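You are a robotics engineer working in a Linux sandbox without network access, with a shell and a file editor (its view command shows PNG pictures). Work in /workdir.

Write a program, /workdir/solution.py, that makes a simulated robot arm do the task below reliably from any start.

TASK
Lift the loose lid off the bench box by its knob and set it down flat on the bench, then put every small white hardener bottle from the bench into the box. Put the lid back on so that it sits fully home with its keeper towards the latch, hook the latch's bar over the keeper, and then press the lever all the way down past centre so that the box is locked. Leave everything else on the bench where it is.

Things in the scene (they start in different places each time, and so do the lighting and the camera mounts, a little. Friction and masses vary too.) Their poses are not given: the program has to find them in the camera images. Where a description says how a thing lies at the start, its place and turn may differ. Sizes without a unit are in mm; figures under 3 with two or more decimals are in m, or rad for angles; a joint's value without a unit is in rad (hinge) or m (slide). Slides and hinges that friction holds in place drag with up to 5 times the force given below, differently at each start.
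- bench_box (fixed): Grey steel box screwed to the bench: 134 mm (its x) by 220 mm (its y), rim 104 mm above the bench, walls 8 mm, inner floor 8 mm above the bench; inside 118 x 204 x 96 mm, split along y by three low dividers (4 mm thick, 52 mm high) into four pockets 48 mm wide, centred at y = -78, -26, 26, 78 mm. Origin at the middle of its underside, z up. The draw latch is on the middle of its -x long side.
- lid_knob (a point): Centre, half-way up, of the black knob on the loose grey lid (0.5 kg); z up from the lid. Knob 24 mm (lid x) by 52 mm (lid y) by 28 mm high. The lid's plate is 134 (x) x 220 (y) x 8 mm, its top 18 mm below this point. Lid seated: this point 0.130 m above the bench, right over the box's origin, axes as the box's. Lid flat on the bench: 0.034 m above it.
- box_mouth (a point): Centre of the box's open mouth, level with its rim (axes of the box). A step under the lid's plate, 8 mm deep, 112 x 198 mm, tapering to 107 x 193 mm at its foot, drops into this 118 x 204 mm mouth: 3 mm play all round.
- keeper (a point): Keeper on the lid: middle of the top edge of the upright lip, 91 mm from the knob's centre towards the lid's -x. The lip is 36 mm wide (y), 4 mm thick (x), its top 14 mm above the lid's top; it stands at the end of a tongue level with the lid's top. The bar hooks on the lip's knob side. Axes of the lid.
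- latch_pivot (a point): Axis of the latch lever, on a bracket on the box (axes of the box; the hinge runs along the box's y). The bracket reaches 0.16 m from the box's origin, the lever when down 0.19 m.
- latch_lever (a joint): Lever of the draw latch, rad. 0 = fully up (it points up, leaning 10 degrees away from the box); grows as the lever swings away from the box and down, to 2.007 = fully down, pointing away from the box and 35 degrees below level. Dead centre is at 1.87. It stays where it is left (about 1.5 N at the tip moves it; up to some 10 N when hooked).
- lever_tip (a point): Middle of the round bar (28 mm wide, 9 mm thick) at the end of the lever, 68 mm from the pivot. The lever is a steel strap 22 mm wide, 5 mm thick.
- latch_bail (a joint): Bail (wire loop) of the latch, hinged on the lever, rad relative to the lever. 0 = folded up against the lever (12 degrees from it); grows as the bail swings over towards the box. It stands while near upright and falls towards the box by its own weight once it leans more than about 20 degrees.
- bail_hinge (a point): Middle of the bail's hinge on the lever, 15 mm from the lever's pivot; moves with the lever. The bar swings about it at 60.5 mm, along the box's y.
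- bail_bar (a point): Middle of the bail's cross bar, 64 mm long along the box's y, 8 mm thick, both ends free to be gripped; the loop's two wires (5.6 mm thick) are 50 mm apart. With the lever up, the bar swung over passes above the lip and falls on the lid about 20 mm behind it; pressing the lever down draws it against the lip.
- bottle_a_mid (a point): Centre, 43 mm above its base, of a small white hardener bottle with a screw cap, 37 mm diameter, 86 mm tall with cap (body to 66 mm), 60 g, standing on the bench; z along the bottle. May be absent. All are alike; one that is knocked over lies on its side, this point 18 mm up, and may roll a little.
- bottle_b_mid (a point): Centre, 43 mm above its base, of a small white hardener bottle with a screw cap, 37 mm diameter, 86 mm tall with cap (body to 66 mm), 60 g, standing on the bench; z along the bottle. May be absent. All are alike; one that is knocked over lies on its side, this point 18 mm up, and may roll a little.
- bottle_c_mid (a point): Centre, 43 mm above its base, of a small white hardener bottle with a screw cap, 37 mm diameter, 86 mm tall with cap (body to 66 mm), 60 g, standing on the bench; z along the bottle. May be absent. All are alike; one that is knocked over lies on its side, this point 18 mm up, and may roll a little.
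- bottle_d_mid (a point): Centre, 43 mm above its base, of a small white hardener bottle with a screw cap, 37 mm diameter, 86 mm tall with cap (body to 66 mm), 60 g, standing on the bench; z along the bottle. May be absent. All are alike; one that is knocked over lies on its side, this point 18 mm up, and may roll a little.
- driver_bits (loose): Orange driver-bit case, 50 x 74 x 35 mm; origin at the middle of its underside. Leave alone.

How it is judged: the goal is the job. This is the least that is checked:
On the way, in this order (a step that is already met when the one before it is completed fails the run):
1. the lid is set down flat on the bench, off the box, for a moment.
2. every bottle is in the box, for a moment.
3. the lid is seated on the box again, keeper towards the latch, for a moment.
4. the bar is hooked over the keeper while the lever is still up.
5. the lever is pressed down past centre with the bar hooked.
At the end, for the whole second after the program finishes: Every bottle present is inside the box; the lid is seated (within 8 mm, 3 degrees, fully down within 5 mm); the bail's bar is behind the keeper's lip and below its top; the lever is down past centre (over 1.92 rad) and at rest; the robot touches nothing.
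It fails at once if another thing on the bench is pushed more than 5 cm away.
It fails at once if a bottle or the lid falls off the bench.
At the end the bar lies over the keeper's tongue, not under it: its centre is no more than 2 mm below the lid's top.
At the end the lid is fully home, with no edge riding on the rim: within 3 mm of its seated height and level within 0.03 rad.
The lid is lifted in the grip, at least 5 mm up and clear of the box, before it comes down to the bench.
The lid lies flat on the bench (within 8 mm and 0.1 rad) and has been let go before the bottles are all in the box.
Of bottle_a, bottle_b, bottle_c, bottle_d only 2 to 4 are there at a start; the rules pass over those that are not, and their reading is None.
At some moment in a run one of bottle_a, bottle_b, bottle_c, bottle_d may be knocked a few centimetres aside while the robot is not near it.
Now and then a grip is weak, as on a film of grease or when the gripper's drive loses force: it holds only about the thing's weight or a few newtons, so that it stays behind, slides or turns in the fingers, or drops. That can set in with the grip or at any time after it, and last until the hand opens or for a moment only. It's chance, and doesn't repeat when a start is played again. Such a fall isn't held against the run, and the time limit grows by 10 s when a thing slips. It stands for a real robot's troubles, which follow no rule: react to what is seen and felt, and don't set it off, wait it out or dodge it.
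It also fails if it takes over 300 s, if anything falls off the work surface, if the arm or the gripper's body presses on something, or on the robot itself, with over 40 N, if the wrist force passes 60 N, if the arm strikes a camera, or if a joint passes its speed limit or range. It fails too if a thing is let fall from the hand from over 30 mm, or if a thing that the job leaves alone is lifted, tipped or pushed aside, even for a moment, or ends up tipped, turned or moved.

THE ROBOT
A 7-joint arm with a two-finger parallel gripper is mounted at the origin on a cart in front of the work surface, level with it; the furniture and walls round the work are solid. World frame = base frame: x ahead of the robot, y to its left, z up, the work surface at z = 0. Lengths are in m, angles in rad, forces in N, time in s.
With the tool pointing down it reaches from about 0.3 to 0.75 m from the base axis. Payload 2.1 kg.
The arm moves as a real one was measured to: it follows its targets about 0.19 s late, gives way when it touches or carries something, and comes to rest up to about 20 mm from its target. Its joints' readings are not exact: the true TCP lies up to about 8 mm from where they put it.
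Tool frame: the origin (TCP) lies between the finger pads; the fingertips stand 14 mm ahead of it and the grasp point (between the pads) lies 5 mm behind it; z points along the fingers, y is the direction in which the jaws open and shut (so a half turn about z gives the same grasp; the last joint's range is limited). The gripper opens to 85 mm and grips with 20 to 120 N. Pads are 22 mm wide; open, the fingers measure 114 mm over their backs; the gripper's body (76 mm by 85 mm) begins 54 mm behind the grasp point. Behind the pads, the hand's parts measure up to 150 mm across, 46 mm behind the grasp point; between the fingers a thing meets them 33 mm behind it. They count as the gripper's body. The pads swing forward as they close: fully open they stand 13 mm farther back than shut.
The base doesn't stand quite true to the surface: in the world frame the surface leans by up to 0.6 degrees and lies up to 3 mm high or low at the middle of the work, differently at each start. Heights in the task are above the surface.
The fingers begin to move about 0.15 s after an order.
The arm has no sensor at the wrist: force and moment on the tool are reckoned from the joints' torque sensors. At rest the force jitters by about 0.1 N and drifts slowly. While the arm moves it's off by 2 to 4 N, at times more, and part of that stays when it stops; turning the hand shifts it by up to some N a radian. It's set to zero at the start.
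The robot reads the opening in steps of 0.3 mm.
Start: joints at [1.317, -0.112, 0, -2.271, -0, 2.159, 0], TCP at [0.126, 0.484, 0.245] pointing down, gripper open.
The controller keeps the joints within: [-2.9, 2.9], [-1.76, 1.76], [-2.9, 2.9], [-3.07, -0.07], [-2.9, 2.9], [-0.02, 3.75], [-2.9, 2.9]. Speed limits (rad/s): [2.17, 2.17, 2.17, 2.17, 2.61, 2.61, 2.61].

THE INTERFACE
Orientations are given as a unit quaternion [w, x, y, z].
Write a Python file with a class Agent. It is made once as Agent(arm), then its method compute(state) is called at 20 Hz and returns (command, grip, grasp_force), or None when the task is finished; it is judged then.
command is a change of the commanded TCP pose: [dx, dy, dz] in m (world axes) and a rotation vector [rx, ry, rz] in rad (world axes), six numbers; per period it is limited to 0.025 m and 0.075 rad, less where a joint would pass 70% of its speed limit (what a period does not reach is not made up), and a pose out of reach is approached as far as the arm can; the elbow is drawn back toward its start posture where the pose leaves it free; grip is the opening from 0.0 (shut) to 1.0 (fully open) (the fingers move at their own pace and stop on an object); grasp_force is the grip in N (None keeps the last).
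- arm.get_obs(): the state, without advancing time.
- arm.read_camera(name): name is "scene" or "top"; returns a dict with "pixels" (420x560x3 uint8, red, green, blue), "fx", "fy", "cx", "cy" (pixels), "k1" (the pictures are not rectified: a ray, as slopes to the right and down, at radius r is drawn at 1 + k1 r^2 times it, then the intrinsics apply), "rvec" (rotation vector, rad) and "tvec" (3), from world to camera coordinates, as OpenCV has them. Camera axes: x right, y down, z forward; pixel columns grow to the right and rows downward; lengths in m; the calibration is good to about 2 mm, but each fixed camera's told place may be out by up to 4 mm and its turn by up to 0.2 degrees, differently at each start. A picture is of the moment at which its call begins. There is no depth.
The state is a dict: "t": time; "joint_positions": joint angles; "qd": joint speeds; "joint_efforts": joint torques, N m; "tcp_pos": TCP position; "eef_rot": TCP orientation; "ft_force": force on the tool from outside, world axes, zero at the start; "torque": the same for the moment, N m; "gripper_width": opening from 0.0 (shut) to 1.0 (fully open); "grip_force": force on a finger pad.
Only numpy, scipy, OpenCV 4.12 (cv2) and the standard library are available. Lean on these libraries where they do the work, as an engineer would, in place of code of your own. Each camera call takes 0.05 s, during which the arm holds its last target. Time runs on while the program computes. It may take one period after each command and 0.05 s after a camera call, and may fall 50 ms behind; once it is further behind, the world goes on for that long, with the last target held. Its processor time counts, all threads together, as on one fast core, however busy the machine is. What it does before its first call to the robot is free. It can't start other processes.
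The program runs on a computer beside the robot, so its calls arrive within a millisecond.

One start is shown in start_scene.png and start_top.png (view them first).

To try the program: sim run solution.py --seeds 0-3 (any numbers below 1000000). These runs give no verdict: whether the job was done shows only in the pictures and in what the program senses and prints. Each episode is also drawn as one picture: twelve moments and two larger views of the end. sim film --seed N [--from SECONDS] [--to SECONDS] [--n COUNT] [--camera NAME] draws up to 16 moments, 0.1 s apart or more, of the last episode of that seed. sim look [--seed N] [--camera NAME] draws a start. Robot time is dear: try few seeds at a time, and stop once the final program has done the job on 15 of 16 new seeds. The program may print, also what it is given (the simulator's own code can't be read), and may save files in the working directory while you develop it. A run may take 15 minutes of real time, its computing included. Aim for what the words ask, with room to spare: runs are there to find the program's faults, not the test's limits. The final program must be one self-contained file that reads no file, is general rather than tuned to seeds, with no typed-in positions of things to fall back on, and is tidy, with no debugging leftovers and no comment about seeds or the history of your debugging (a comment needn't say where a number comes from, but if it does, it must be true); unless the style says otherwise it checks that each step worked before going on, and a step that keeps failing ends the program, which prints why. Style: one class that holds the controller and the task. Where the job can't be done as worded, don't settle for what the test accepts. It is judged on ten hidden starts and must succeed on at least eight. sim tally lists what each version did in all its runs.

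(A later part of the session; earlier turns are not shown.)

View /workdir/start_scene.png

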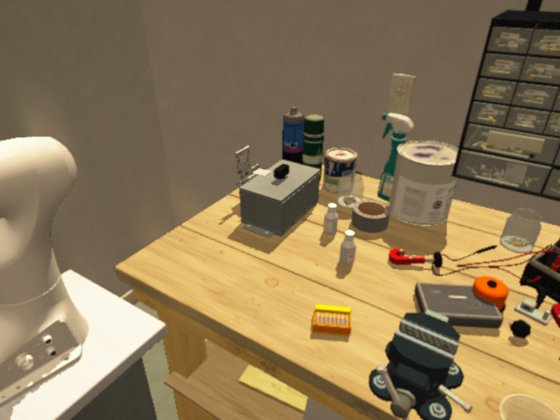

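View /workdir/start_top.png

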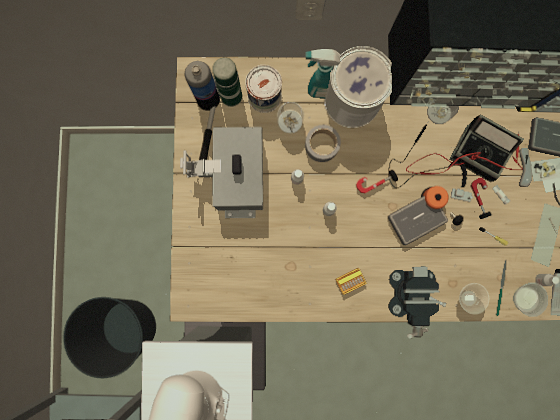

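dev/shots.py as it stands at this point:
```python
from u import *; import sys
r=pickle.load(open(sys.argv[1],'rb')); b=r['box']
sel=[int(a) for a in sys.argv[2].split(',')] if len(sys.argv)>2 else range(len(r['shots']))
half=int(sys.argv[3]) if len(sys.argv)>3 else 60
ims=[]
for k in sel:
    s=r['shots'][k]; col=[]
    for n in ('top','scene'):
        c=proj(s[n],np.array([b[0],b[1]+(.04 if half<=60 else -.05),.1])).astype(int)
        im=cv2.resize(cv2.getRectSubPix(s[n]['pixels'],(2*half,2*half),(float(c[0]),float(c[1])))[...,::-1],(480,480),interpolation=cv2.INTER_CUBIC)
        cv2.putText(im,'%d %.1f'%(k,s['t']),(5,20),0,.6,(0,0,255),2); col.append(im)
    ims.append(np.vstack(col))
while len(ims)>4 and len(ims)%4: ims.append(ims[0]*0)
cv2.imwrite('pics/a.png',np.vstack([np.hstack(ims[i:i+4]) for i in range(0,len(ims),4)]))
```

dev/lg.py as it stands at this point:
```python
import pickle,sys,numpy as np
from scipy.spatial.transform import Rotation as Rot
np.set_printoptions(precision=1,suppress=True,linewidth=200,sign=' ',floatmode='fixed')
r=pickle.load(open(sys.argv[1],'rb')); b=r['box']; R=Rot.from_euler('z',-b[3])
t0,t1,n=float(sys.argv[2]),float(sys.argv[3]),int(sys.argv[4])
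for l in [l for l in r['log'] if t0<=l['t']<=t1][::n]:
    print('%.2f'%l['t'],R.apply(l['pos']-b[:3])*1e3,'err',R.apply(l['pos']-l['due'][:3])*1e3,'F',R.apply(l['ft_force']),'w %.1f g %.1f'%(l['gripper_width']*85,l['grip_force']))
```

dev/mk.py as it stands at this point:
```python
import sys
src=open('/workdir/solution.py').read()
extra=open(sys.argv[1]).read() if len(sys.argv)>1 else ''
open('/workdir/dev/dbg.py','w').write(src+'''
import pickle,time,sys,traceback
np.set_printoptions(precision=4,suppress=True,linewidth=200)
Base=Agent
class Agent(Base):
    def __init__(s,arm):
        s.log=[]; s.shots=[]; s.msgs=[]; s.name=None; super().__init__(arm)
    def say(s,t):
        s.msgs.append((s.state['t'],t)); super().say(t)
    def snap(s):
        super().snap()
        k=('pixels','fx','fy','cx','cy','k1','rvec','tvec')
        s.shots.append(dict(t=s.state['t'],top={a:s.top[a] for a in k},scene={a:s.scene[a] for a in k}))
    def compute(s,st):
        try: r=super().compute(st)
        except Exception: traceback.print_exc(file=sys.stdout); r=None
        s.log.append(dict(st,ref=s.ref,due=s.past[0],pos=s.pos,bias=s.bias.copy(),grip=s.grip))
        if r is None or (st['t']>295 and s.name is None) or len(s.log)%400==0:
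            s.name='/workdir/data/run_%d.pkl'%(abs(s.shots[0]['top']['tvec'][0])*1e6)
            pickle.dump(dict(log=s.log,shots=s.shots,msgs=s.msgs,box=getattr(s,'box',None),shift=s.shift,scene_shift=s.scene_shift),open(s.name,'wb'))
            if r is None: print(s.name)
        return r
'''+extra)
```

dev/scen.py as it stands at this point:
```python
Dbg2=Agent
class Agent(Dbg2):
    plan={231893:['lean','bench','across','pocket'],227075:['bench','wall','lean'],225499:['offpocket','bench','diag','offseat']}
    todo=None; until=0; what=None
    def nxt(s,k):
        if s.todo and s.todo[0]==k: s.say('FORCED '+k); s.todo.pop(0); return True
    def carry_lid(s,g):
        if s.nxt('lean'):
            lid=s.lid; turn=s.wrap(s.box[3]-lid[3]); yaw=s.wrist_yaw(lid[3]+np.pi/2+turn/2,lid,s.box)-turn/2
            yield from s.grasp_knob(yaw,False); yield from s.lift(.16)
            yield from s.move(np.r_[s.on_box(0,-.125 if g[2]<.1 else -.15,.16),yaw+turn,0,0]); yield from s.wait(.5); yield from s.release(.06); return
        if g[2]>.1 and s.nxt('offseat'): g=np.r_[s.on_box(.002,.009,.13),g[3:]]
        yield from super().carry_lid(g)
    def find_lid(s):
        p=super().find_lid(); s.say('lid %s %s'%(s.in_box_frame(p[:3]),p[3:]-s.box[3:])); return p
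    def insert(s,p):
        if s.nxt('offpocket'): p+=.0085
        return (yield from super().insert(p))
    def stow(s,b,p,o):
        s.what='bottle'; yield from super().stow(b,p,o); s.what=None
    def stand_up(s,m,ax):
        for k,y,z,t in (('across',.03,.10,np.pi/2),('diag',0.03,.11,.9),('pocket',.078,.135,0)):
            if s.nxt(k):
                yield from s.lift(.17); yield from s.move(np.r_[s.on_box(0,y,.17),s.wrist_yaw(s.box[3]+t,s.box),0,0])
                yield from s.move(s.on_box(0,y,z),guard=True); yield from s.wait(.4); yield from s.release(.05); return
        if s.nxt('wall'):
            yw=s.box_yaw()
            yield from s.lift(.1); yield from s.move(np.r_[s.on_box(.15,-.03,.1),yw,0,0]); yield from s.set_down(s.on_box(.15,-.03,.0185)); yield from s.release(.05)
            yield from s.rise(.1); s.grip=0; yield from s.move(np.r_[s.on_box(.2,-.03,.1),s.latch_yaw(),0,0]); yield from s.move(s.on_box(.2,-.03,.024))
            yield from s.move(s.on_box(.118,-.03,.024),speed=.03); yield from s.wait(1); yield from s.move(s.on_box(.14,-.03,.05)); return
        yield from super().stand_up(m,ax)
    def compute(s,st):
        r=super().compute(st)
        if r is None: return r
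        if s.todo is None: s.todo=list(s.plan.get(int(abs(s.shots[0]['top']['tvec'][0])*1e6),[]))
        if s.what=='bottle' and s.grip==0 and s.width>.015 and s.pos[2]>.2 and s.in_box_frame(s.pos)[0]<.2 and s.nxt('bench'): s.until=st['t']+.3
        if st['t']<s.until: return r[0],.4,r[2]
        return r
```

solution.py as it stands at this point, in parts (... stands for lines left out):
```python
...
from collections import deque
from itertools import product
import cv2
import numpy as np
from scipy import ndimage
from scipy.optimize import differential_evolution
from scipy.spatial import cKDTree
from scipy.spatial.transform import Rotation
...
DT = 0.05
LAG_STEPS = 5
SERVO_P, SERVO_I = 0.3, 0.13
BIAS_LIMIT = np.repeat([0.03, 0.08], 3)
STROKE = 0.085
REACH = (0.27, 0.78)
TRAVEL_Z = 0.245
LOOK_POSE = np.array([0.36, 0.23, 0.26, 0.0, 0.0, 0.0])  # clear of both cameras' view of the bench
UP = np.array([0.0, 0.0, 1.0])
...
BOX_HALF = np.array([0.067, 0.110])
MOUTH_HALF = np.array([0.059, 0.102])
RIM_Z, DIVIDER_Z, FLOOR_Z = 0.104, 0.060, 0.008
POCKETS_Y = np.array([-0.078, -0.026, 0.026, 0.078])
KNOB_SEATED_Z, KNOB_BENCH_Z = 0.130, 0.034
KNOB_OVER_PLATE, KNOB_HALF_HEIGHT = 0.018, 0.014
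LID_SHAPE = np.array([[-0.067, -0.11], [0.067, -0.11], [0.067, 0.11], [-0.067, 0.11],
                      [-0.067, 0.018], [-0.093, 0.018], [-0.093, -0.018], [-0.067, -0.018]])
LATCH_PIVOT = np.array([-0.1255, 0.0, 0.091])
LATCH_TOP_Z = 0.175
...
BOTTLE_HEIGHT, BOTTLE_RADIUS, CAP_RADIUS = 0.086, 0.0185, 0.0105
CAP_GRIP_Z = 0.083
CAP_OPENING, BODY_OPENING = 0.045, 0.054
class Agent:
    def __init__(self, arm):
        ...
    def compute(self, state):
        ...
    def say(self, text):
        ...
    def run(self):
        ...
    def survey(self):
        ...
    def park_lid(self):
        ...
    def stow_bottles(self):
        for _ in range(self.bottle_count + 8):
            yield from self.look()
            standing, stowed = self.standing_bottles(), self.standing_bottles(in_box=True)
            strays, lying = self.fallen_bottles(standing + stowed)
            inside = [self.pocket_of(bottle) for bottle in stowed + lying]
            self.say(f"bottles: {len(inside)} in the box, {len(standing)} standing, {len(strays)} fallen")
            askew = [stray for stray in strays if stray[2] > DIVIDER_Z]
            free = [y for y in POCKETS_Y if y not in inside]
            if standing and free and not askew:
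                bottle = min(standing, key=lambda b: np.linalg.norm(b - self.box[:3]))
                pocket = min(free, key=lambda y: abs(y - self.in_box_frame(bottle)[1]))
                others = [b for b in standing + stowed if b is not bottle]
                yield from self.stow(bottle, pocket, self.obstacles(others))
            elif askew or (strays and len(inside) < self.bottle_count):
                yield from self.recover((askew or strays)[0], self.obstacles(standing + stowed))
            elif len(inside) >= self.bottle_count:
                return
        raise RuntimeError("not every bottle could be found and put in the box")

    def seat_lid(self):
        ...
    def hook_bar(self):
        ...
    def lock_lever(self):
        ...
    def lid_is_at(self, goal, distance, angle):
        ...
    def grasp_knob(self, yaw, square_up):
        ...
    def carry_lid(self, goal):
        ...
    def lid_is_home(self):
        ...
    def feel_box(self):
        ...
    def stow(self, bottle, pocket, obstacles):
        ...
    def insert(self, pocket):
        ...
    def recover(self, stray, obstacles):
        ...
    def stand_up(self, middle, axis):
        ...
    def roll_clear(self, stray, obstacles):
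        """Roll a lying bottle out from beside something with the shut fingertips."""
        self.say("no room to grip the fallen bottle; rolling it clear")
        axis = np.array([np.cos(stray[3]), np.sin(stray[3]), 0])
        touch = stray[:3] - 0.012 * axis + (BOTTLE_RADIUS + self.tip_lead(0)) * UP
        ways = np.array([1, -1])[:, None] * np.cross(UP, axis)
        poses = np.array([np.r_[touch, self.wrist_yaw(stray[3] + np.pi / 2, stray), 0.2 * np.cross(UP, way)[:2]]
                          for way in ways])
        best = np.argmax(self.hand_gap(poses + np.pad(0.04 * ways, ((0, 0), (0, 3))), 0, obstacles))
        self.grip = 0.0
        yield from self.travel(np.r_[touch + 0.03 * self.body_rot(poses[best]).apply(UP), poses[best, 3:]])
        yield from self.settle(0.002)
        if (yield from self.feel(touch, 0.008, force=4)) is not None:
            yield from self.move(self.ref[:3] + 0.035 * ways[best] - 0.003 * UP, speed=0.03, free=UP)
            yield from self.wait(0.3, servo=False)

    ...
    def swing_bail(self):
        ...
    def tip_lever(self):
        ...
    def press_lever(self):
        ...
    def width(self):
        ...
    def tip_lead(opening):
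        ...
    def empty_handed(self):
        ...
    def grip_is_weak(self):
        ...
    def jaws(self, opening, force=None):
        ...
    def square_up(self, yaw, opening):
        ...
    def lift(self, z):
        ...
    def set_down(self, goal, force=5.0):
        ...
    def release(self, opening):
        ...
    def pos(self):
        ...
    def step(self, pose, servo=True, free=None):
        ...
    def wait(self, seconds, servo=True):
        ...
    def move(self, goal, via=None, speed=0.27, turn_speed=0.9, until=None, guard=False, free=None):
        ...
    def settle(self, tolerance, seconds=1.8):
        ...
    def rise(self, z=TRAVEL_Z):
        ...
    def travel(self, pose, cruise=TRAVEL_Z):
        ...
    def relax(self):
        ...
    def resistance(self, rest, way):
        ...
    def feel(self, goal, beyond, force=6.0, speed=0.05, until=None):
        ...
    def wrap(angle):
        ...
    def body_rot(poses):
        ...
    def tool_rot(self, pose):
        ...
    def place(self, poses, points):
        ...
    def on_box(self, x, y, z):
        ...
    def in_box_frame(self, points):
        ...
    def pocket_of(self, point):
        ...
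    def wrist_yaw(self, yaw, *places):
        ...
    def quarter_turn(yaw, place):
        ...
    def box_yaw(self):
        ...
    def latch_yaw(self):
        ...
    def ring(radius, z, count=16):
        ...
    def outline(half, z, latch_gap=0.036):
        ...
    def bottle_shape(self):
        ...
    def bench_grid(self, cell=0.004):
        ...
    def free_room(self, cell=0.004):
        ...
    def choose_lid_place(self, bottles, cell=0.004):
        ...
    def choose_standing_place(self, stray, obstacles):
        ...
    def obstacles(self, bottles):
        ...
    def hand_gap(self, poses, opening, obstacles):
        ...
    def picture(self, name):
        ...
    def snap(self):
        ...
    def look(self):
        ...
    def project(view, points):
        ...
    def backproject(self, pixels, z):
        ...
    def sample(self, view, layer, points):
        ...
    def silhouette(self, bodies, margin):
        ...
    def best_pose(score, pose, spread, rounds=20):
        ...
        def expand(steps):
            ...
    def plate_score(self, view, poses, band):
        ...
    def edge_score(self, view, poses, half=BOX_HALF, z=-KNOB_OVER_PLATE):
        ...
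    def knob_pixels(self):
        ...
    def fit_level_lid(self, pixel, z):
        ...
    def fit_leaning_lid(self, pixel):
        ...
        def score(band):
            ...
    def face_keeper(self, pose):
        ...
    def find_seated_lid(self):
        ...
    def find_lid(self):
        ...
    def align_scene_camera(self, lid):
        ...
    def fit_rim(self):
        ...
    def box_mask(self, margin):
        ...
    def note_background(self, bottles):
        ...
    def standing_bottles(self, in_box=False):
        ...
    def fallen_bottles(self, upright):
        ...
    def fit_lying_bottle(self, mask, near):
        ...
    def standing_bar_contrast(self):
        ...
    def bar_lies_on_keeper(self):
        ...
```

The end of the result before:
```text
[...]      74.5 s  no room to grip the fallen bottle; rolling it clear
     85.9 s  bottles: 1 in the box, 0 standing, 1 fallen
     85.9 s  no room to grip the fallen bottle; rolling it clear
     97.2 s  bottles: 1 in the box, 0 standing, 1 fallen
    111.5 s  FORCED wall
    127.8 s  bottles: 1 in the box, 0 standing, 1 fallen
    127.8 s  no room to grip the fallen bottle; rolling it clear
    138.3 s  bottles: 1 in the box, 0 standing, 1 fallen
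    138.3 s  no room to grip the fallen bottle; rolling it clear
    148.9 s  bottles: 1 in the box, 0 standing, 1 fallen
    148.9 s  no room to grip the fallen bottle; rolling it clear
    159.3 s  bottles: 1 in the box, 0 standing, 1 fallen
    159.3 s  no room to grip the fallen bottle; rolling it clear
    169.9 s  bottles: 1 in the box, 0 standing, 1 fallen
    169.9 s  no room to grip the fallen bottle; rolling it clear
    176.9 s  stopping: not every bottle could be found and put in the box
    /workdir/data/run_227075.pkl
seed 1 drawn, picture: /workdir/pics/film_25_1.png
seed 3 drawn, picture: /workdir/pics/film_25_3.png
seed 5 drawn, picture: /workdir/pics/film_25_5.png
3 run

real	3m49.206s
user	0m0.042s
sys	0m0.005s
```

```bash
cd /workdir; python3 dev/shots.py data/run_227075.pkl 4,5,6,7,8,9,10,11 80; python3 dev/lg.py data/run_227075.pkl 131.5 136.5 3
```

View /workdir/pics/a.png

```text
131.51 [ 89.0 -29.5  81.9] err [-0.8  0.9  1.5] F [ 7.7  3.5 -0.3] w 0.0 g 0.0
131.66 [ 88.6 -28.6  82.2] err [-1.2  1.9  1.8] F [ 7.3  4.5  0.4] w 0.0 g 0.0
131.81 [ 88.0 -28.4  81.5] err [-1.3  2.0  4.0] F [ 6.0  3.2 -0.9] w 0.0 g 0.0
131.96 [ 87.2 -29.6  77.9] err [-0.8  0.7  6.6] F [ 7.3  2.9 -0.3] w 0.0 g 0.0
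132.11 [ 86.5 -30.8  71.9] err [-0.4 -0.5  6.3] F [ 7.2  4.3 -0.5] w 0.0 g 0.0
132.26 [ 85.9 -31.0  66.0] err [ 0.0 -0.8  5.0] F [ 6.4  3.5 -2.6] w 0.0 g 0.0
132.41 [ 85.7 -31.0  61.9] err [ 0.4 -0.8  3.9] F [ 3.7  3.3 -0.4] w 0.0 g 0.0
132.56 [ 85.5 -30.8  59.2] err [ 0.8 -0.7  4.0] F [ 6.3  4.6 -0.9] w 0.0 g 0.0
132.71 [ 85.1 -30.6  56.6] err [ 1.0 -0.5  4.4] F [ 4.9  2.1 -0.2] w 0.0 g 0.0
132.86 [ 84.6 -30.4  53.8] err [ 1.1 -0.3  4.6] F [ 6.1  3.3  0.5] w 0.0 g 0.0
133.01 [ 84.0 -30.3  50.8] err [ 1.1 -0.3  4.5] F [ 6.7  3.2  0.5] w 0.0 g 0.0
133.16 [ 83.8 -30.0  49.5] err [ 1.5 -0.0  6.1] F [ 6.4  2.1  3.7] w 0.0 g 2.1
133.31 [ 83.6 -29.9  49.5] err [ 0.0  0.0  0.0] F [ 6.3  2.0  4.0] w 0.0 g 1.5
133.46 [ 83.8 -30.0  49.5] err [ 0.1 -0.1  0.0] F [ 6.0  2.1  3.0] w 0.0 g 1.0
133.61 [ 85.3 -30.4  49.6] err [ 0.1 -0.3  0.2] F [ 6.1  2.6  1.3] w -0.0 g 0.3
133.76 [ 88.7 -31.4  49.5] err [-0.8 -1.1  0.6] F [ 6.3  2.8  1.3] w 0.0 g 0.0
133.91 [ 93.7 -32.9  49.5] err [-1.8 -2.2  1.0] F [ 5.4  3.5 -0.0] w 0.0 g 0.0
134.06 [ 99.8 -33.9  50.0] err [-2.4 -2.8  2.1] F [ 5.6  1.7  0.3] w 0.0 g 0.0
134.21 [106.7 -32.9  50.5] err [-2.1 -1.3  3.2] F [ 6.4  3.7 -0.1] w 0.0 g 0.0
134.36 [113.1 -31.1  49.7] err [-1.2  0.8  2.8] F [ 5.4  2.0 -0.9] w 0.0 g 0.0
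134.51 [117.3 -30.3  48.1] err [-0.6  1.8  1.6] F [ 5.3  3.1 -0.2] w 0.0 g 0.0
134.66 [118.9 -30.2  47.3] err [ 0.3  1.9  0.8] F [ 5.7  3.3  0.3] w 0.0 g 0.0
134.81 [118.9 -29.7  47.2] err [ 0.4  2.4  0.7] F [ 6.9  3.4  0.5] w 0.0 g 0.0
134.96 [118.5 -29.4  47.5] err [-0.1  2.7  0.1] F [ 6.6  2.3 -1.1] w 0.0 g 0.0
135.11 [118.6 -28.5  51.3] err [ 0.0  3.6 -8.8] F [ 5.3  2.7 -1.6] w 0.0 g 0.0
135.26 [119.7 -26.8  67.0] err [  1.1   5.4 -17.4] F [ 5.2  2.5 -1.7] w 0.0 g 0.0
135.41 [120.7 -26.0  99.5] err [  2.2   6.2 -16.8] F [ 6.2  2.5 -0.8] w 0.0 g 0.0
135.56 [120.4 -27.4 142.0] err [ 1.8  4.8 -9.7] F [ 6.2  2.9 -1.0] w 0.0 g 0.0
135.71 [118.8 -30.7 182.4] err [ 0.3  1.5 -4.0] F [ 6.4  3.0 -0.9] w 0.0 g 0.0
135.86 [117.2 -33.6 213.0] err [-1.4 -1.5 -3.2] F [ 6.6  4.4  0.7] w 0.0 g 0.0
136.01 [116.7 -34.4 232.6] err [-1.9 -2.2 -4.5] F [ 5.1  2.1  0.3] w 0.0 g 0.0
136.16 [117.3 -33.4 241.5] err [-1.2 -1.2 -3.5] F [ 5.8  2.7  0.2] w 0.0 g 0.0
136.31 [115.7 -32.9 242.4] err [ 4.1  3.6 -2.8] F [ 7.7  4.1 -1.1] w 0.0 g 0.0
136.46 [102.1 -37.1 242.8] err [10.0 11.6 -3.1] F [ 7.7  3.5 -1.2] w 0.0 g 0.0
```

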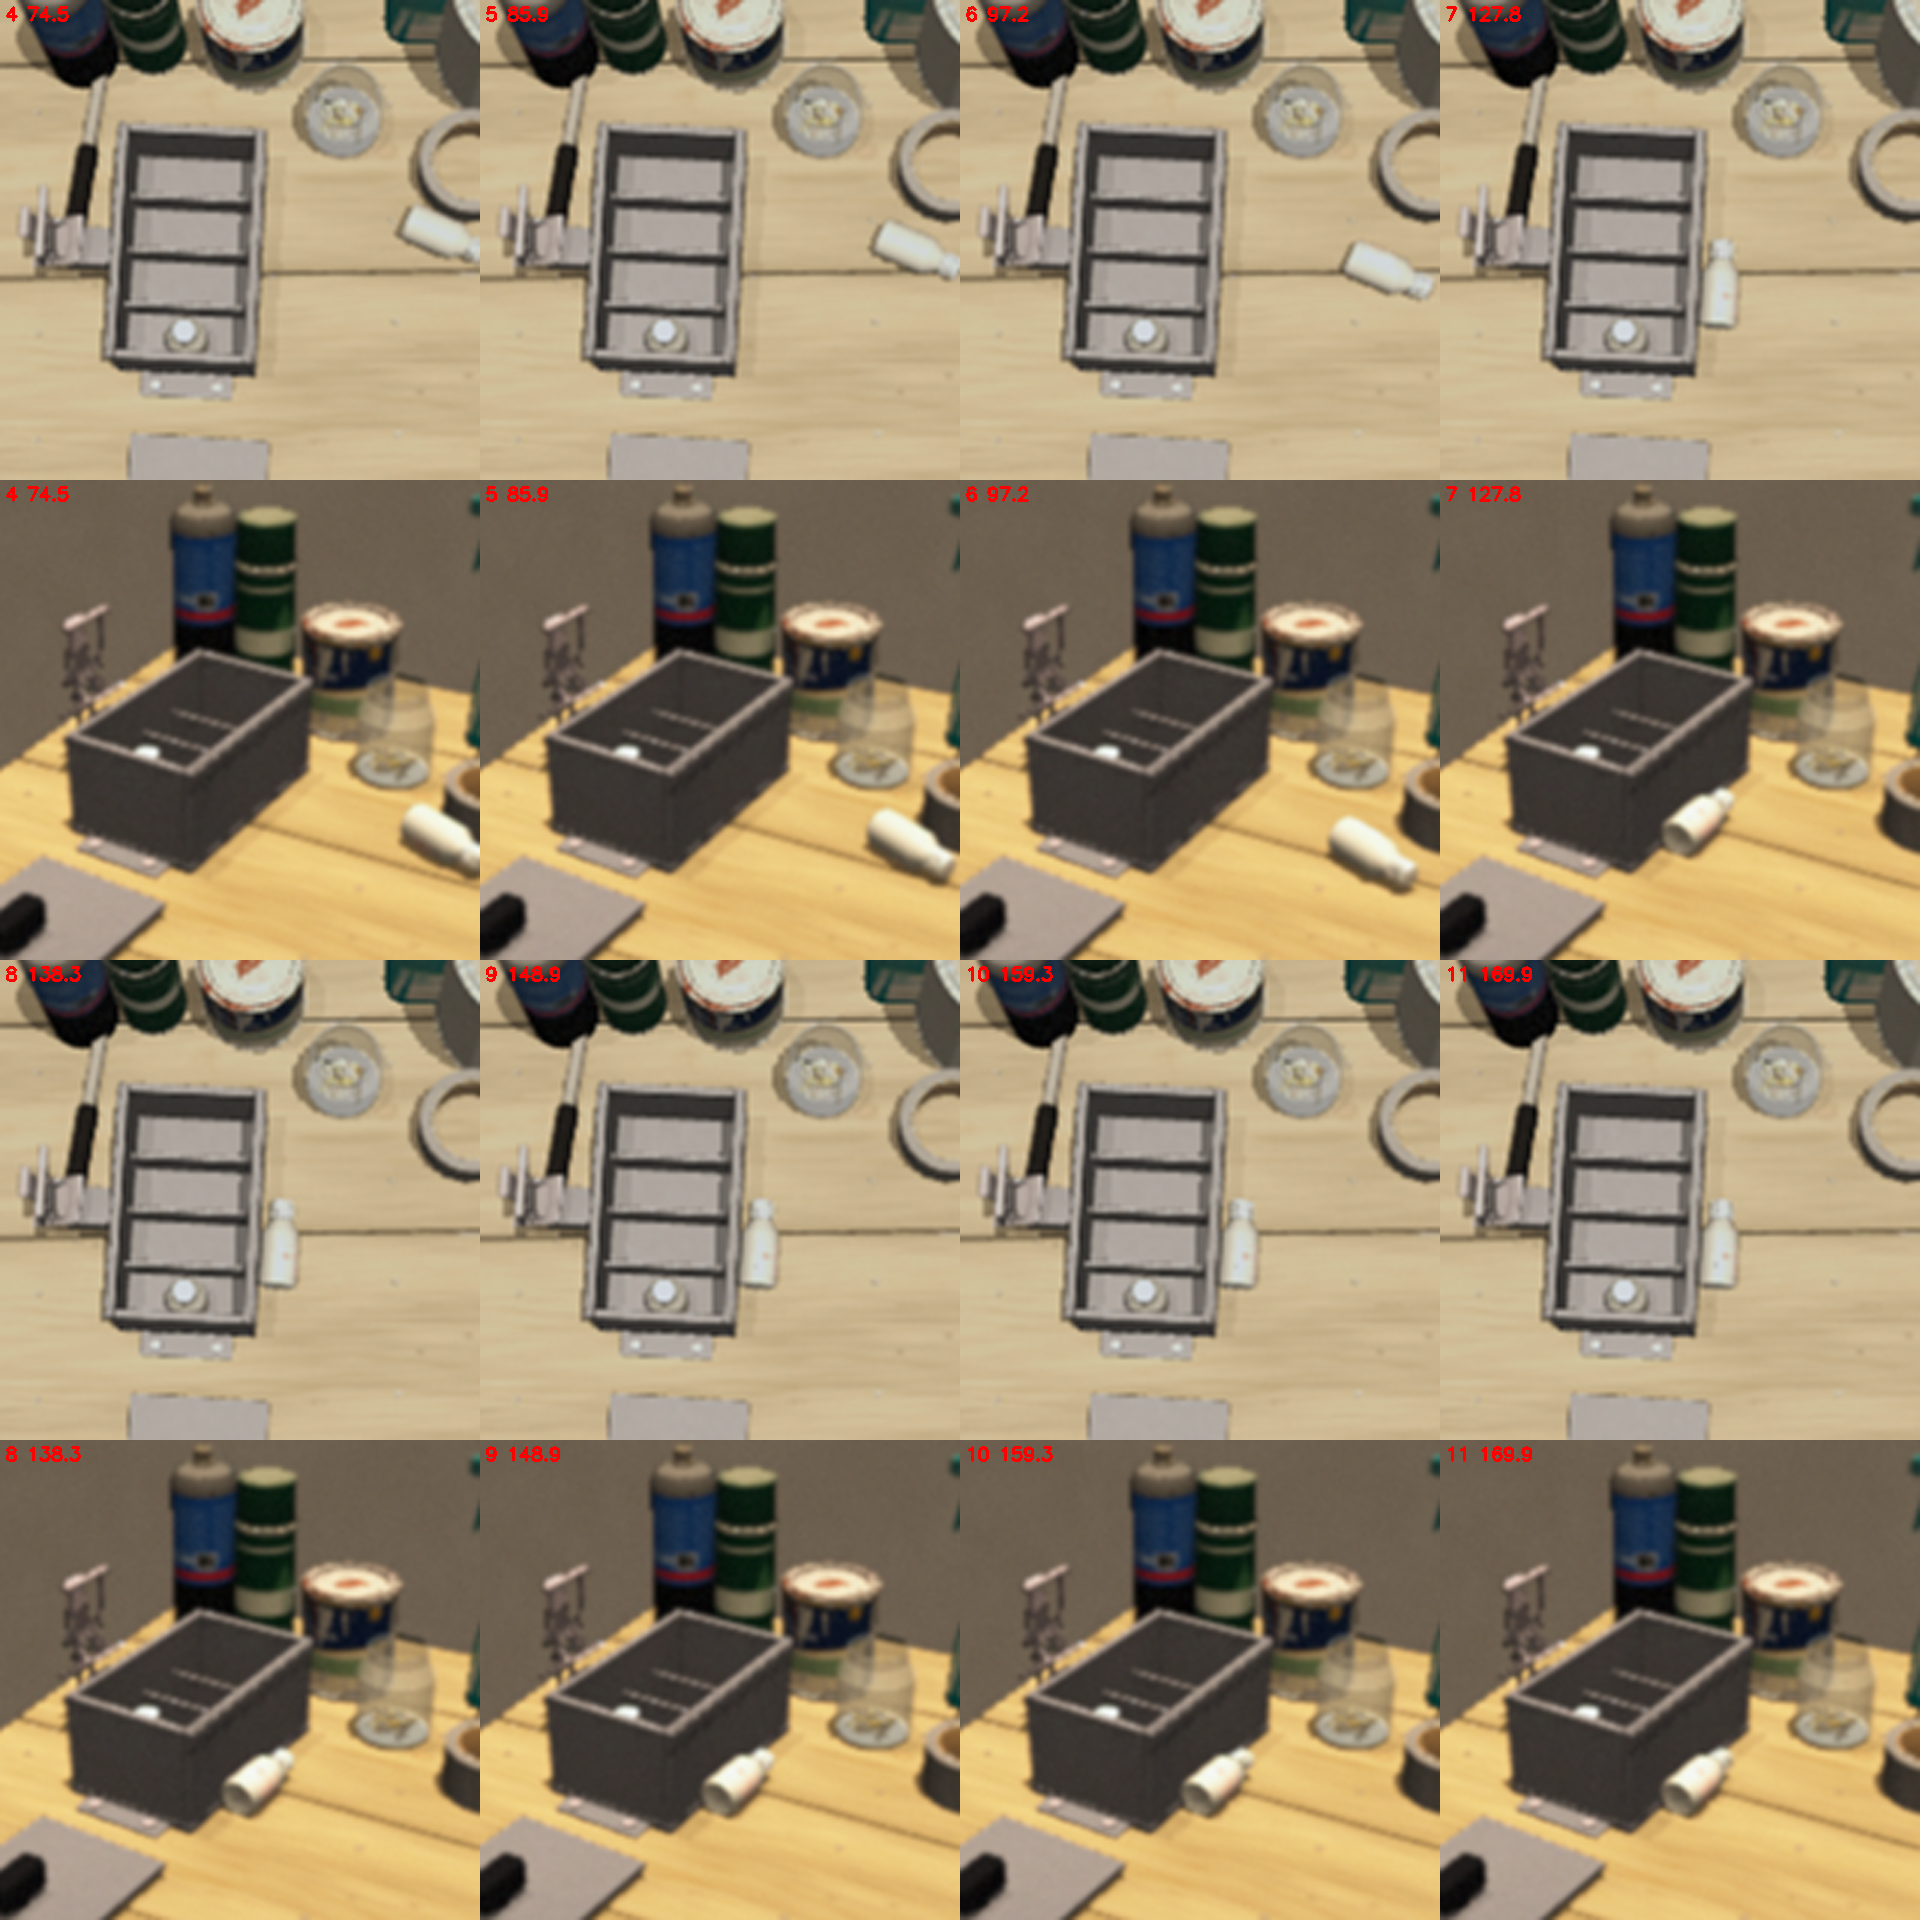

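```bash
cd /workdir; python3 - <<'E'
s=open('solution.py').read()
s=s.replace('''            yield from self.move(self.ref[:3] + 0.035 * ways[best] - 0.003 * UP, speed=0.03, free=UP)
            yield from self.wait(0.3, servo=False)
''','''            yield from self.move(self.ref[:3] - 0.007 * UP, speed=0.015, free=UP)
            yield from self.move(self.ref[:3] + 0.034 * ways[best] - 0.004 * UP, speed=0.025, free=UP)
            yield from self.wait(0.3, servo=False)
            self.relax()
''').replace('range(self.bottle_count + 8)','range(self.bottle_count + 11)')
open('solution.py','w').write(s)
s=open('dev/scen.py').read()
s=s.replace("['lean','bench','across','pocket']","['lay','across','pocket']").replace("['bench','wall','lean']","['lay','wall']").replace("['offpocket','bench','diag','offseat']","['offpocket','lay','diag','offseat']")
s=s.replace('''        s.what='bottle'; yield from super().stow(b,p,o); s.what=None''','''        if s.nxt('lay'):
            s.grip=0; w=np.array([.8,.6,0]); yield from s.travel(np.r_[b+[0,0,.088]+.045*w,s.box_yaw(),0,0]); yield from s.move(b+[0,0,.088]-.03*w,speed=.05); yield from s.wait(.5); return
        yield from super().stow(b,p,o)''')
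open('dev/scen.py','w').write(s)
E
python3 dev/mk.py dev/scen.py; time sim run dev/dbg.py --seeds 1,3,5
```

```text
seed 1: ran (208.98 s, 5.13 s of it while the program computed)
  peaks (forces smoothed over 0.04 s; joint_speed as a share of its limit): {'wrist_N': 27.31, 'joint_speed': 0.7}
  printed:
      0.0 s  box at [ 0.604 -0.1  ], 2 bottles
     20.1 s  lid [-0.0087 -0.2512  0.034 ] [1.2981 0.     0.    ]
     20.1 s  the lid is on the bench
     37.9 s  bottles: 0 in the box, 2 standing, 0 fallen
     37.9 s  FORCED lay
     46.8 s  bottles: 0 in the box, 1 standing, 1 fallen
     55.8 s  the grip does not hold
     60.4 s  bottles: 0 in the box, 1 standing, 1 fallen
     79.7 s  bottles: 1 in the box, 0 standing, 1 fallen
     86.6 s  the grip does not hold
     91.6 s  bottles: 1 in the box, 0 standing, 1 fallen
    103.2 s  FORCED across
    110.5 s  bottles: 1 in the box, 0 standing, 1 fallen
    127.3 s  bottles: 1 in the box, 0 standing, 1 fallen
    141.1 s  FORCED pocket
    148.5 s  bottles: 3 in the box, 0 standing, 0 fallen
    148.5 s  lid [-0.01   -0.2523  0.034 ] [1.3043 0.     0.    ]
    171.2 s  lid [0.0026 0.0013 0.13  ] [0.0013 0.     0.    ]
    176.3 s  the lid's corner is -0.0 mm from its seated height
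    180.8 s  the lid's corner is -1.0 mm from its seated height
    180.8 s  the lid is seated
    191.3 s  the bar is over the keeper
    204.4 s  the lever stops 0.1 mm from its lowest height
    207.5 s  done: the box is locked
    /workdir/data/run_231893.pkl
seed 3: ran (255.45 s, 4.1 s of it while the program computed)
  peaks (forces smoothed over 0.04 s; joint_speed as a share of its limit): {'wrist_N': 26.71, 'joint_speed': 0.68}
  printed:
      0.0 s  box at [ 0.589 -0.19 ], 2 bottles
     20.9 s  lid [ 0.0029 -0.2358  0.034 ] [1.564 0.    0.   ]
     20.9 s  the lid is on the bench
     39.1 s  bottles: 0 in the box, 2 standing, 0 fallen
     50.2 s  FORCED offpocket
     61.8 s  bottles: 1 in the box, 1 standing, 0 fallen
     61.8 s  FORCED lay
     71.3 s  bottles: 1 in the box, 0 standing, 1 fallen
     83.7 s  FORCED diag
     91.0 s  bottles: 1 in the box, 0 standing, 1 fallen
    108.3 s  bottles: 1 in the box, 0 standing, 1 fallen
    139.9 s  bottles: 1 in the box, 1 standing, 0 fallen
    149.6 s  the grip does not hold
    154.3 s  bottles: 1 in the box, 1 standing, 0 fallen
    174.9 s  bottles: 2 in the box, 0 standing, 0 fallen
    174.9 s  lid [ 0.004 -0.236  0.034] [1.5383 0.     0.    ]
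    174.9 s  FORCED offseat
    200.4 s  lid [-0.0025  0.0087  0.13  ] [-0.0028  0.      0.    ]
    200.4 s  the lid is not seated
    216.6 s  lid [ 0.0008 -0.0009  0.13  ] [-0.0254  0.      0.    ]
    221.9 s  the lid's corner is -1.1 mm from its seated height
    226.2 s  the lid's corner is 0.3 mm from its seated height
    226.2 s  the lid is seated
    236.8 s  the bar is over the keeper
    250.8 s  the lever stops -0.3 mm from its lowest height
    253.9 s  done: the box is locked
    /workdir/data/run_225499.pkl
seed 5: ran (238.77 s, 6.17 s of it while the program computed)
  peaks (forces smoothed over 0.04 s; joint_speed as a share of its limit): {'wrist_N': 28.25, 'joint_speed': 0.7}
  printed:
      0.0 s  box at [ 0.655 -0.126], 2 bottles
      9.6 s  the grip does not hold
     13.8 s  lid [ 0.0027 -0.0007  0.13  ] [-0.0287  0.      0.    ]
     13.8 s  the lid is not at its place on the bench
     32.0 s  lid [ 0.0204 -0.2803  0.034 ] [0.0228 0.     0.    ]
     32.0 s  the lid is on the bench
     49.8 s  bottles: 0 in the box, 2 standing, 0 fallen
     49.8 s  FORCED lay
     59.2 s  bottles: 0 in the box, 1 standing, 1 fallen
     79.5 s  bottles: 1 in the box, 0 standing, 1 fallen
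     88.0 s  the grip does not hold
     96.4 s  bottles: 1 in the box, 0 standing, 1 fallen
    111.9 s  FORCED wall
    128.1 s  bottles: 1 in the box, 0 standing, 1 fallen
    158.4 s  bottles: 1 in the box, 1 standing, 0 fallen
    177.4 s  bottles: 2 in the box, 0 standing, 0 fallen
    177.4 s  lid [ 0.0175 -0.2795  0.034 ] [0.0212 0.     0.    ]
    199.7 s  lid [-0.0015  0.0013  0.13  ] [0.0047 0.     0.    ]
    204.6 s  the lid's corner is 0.3 mm from its seated height
    209.1 s  the lid's corner is -0.4 mm from its seated height
    209.1 s  the lid is seated
    219.7 s  the bar is over the keeper
    234.1 s  the lever stops 1.4 mm from its lowest height
    237.2 s  done: the box is locked
    /workdir/data/run_227075.pkl
seed 1 drawn, picture: /workdir/pics/film_28_1.png
seed 3 drawn, picture: /workdir/pics/film_28_3.png
seed 5 drawn, picture: /workdir/pics/film_28_5.png
3 run

real	4m43.540s
user	0m0.033s
sys	0m0.000s
```

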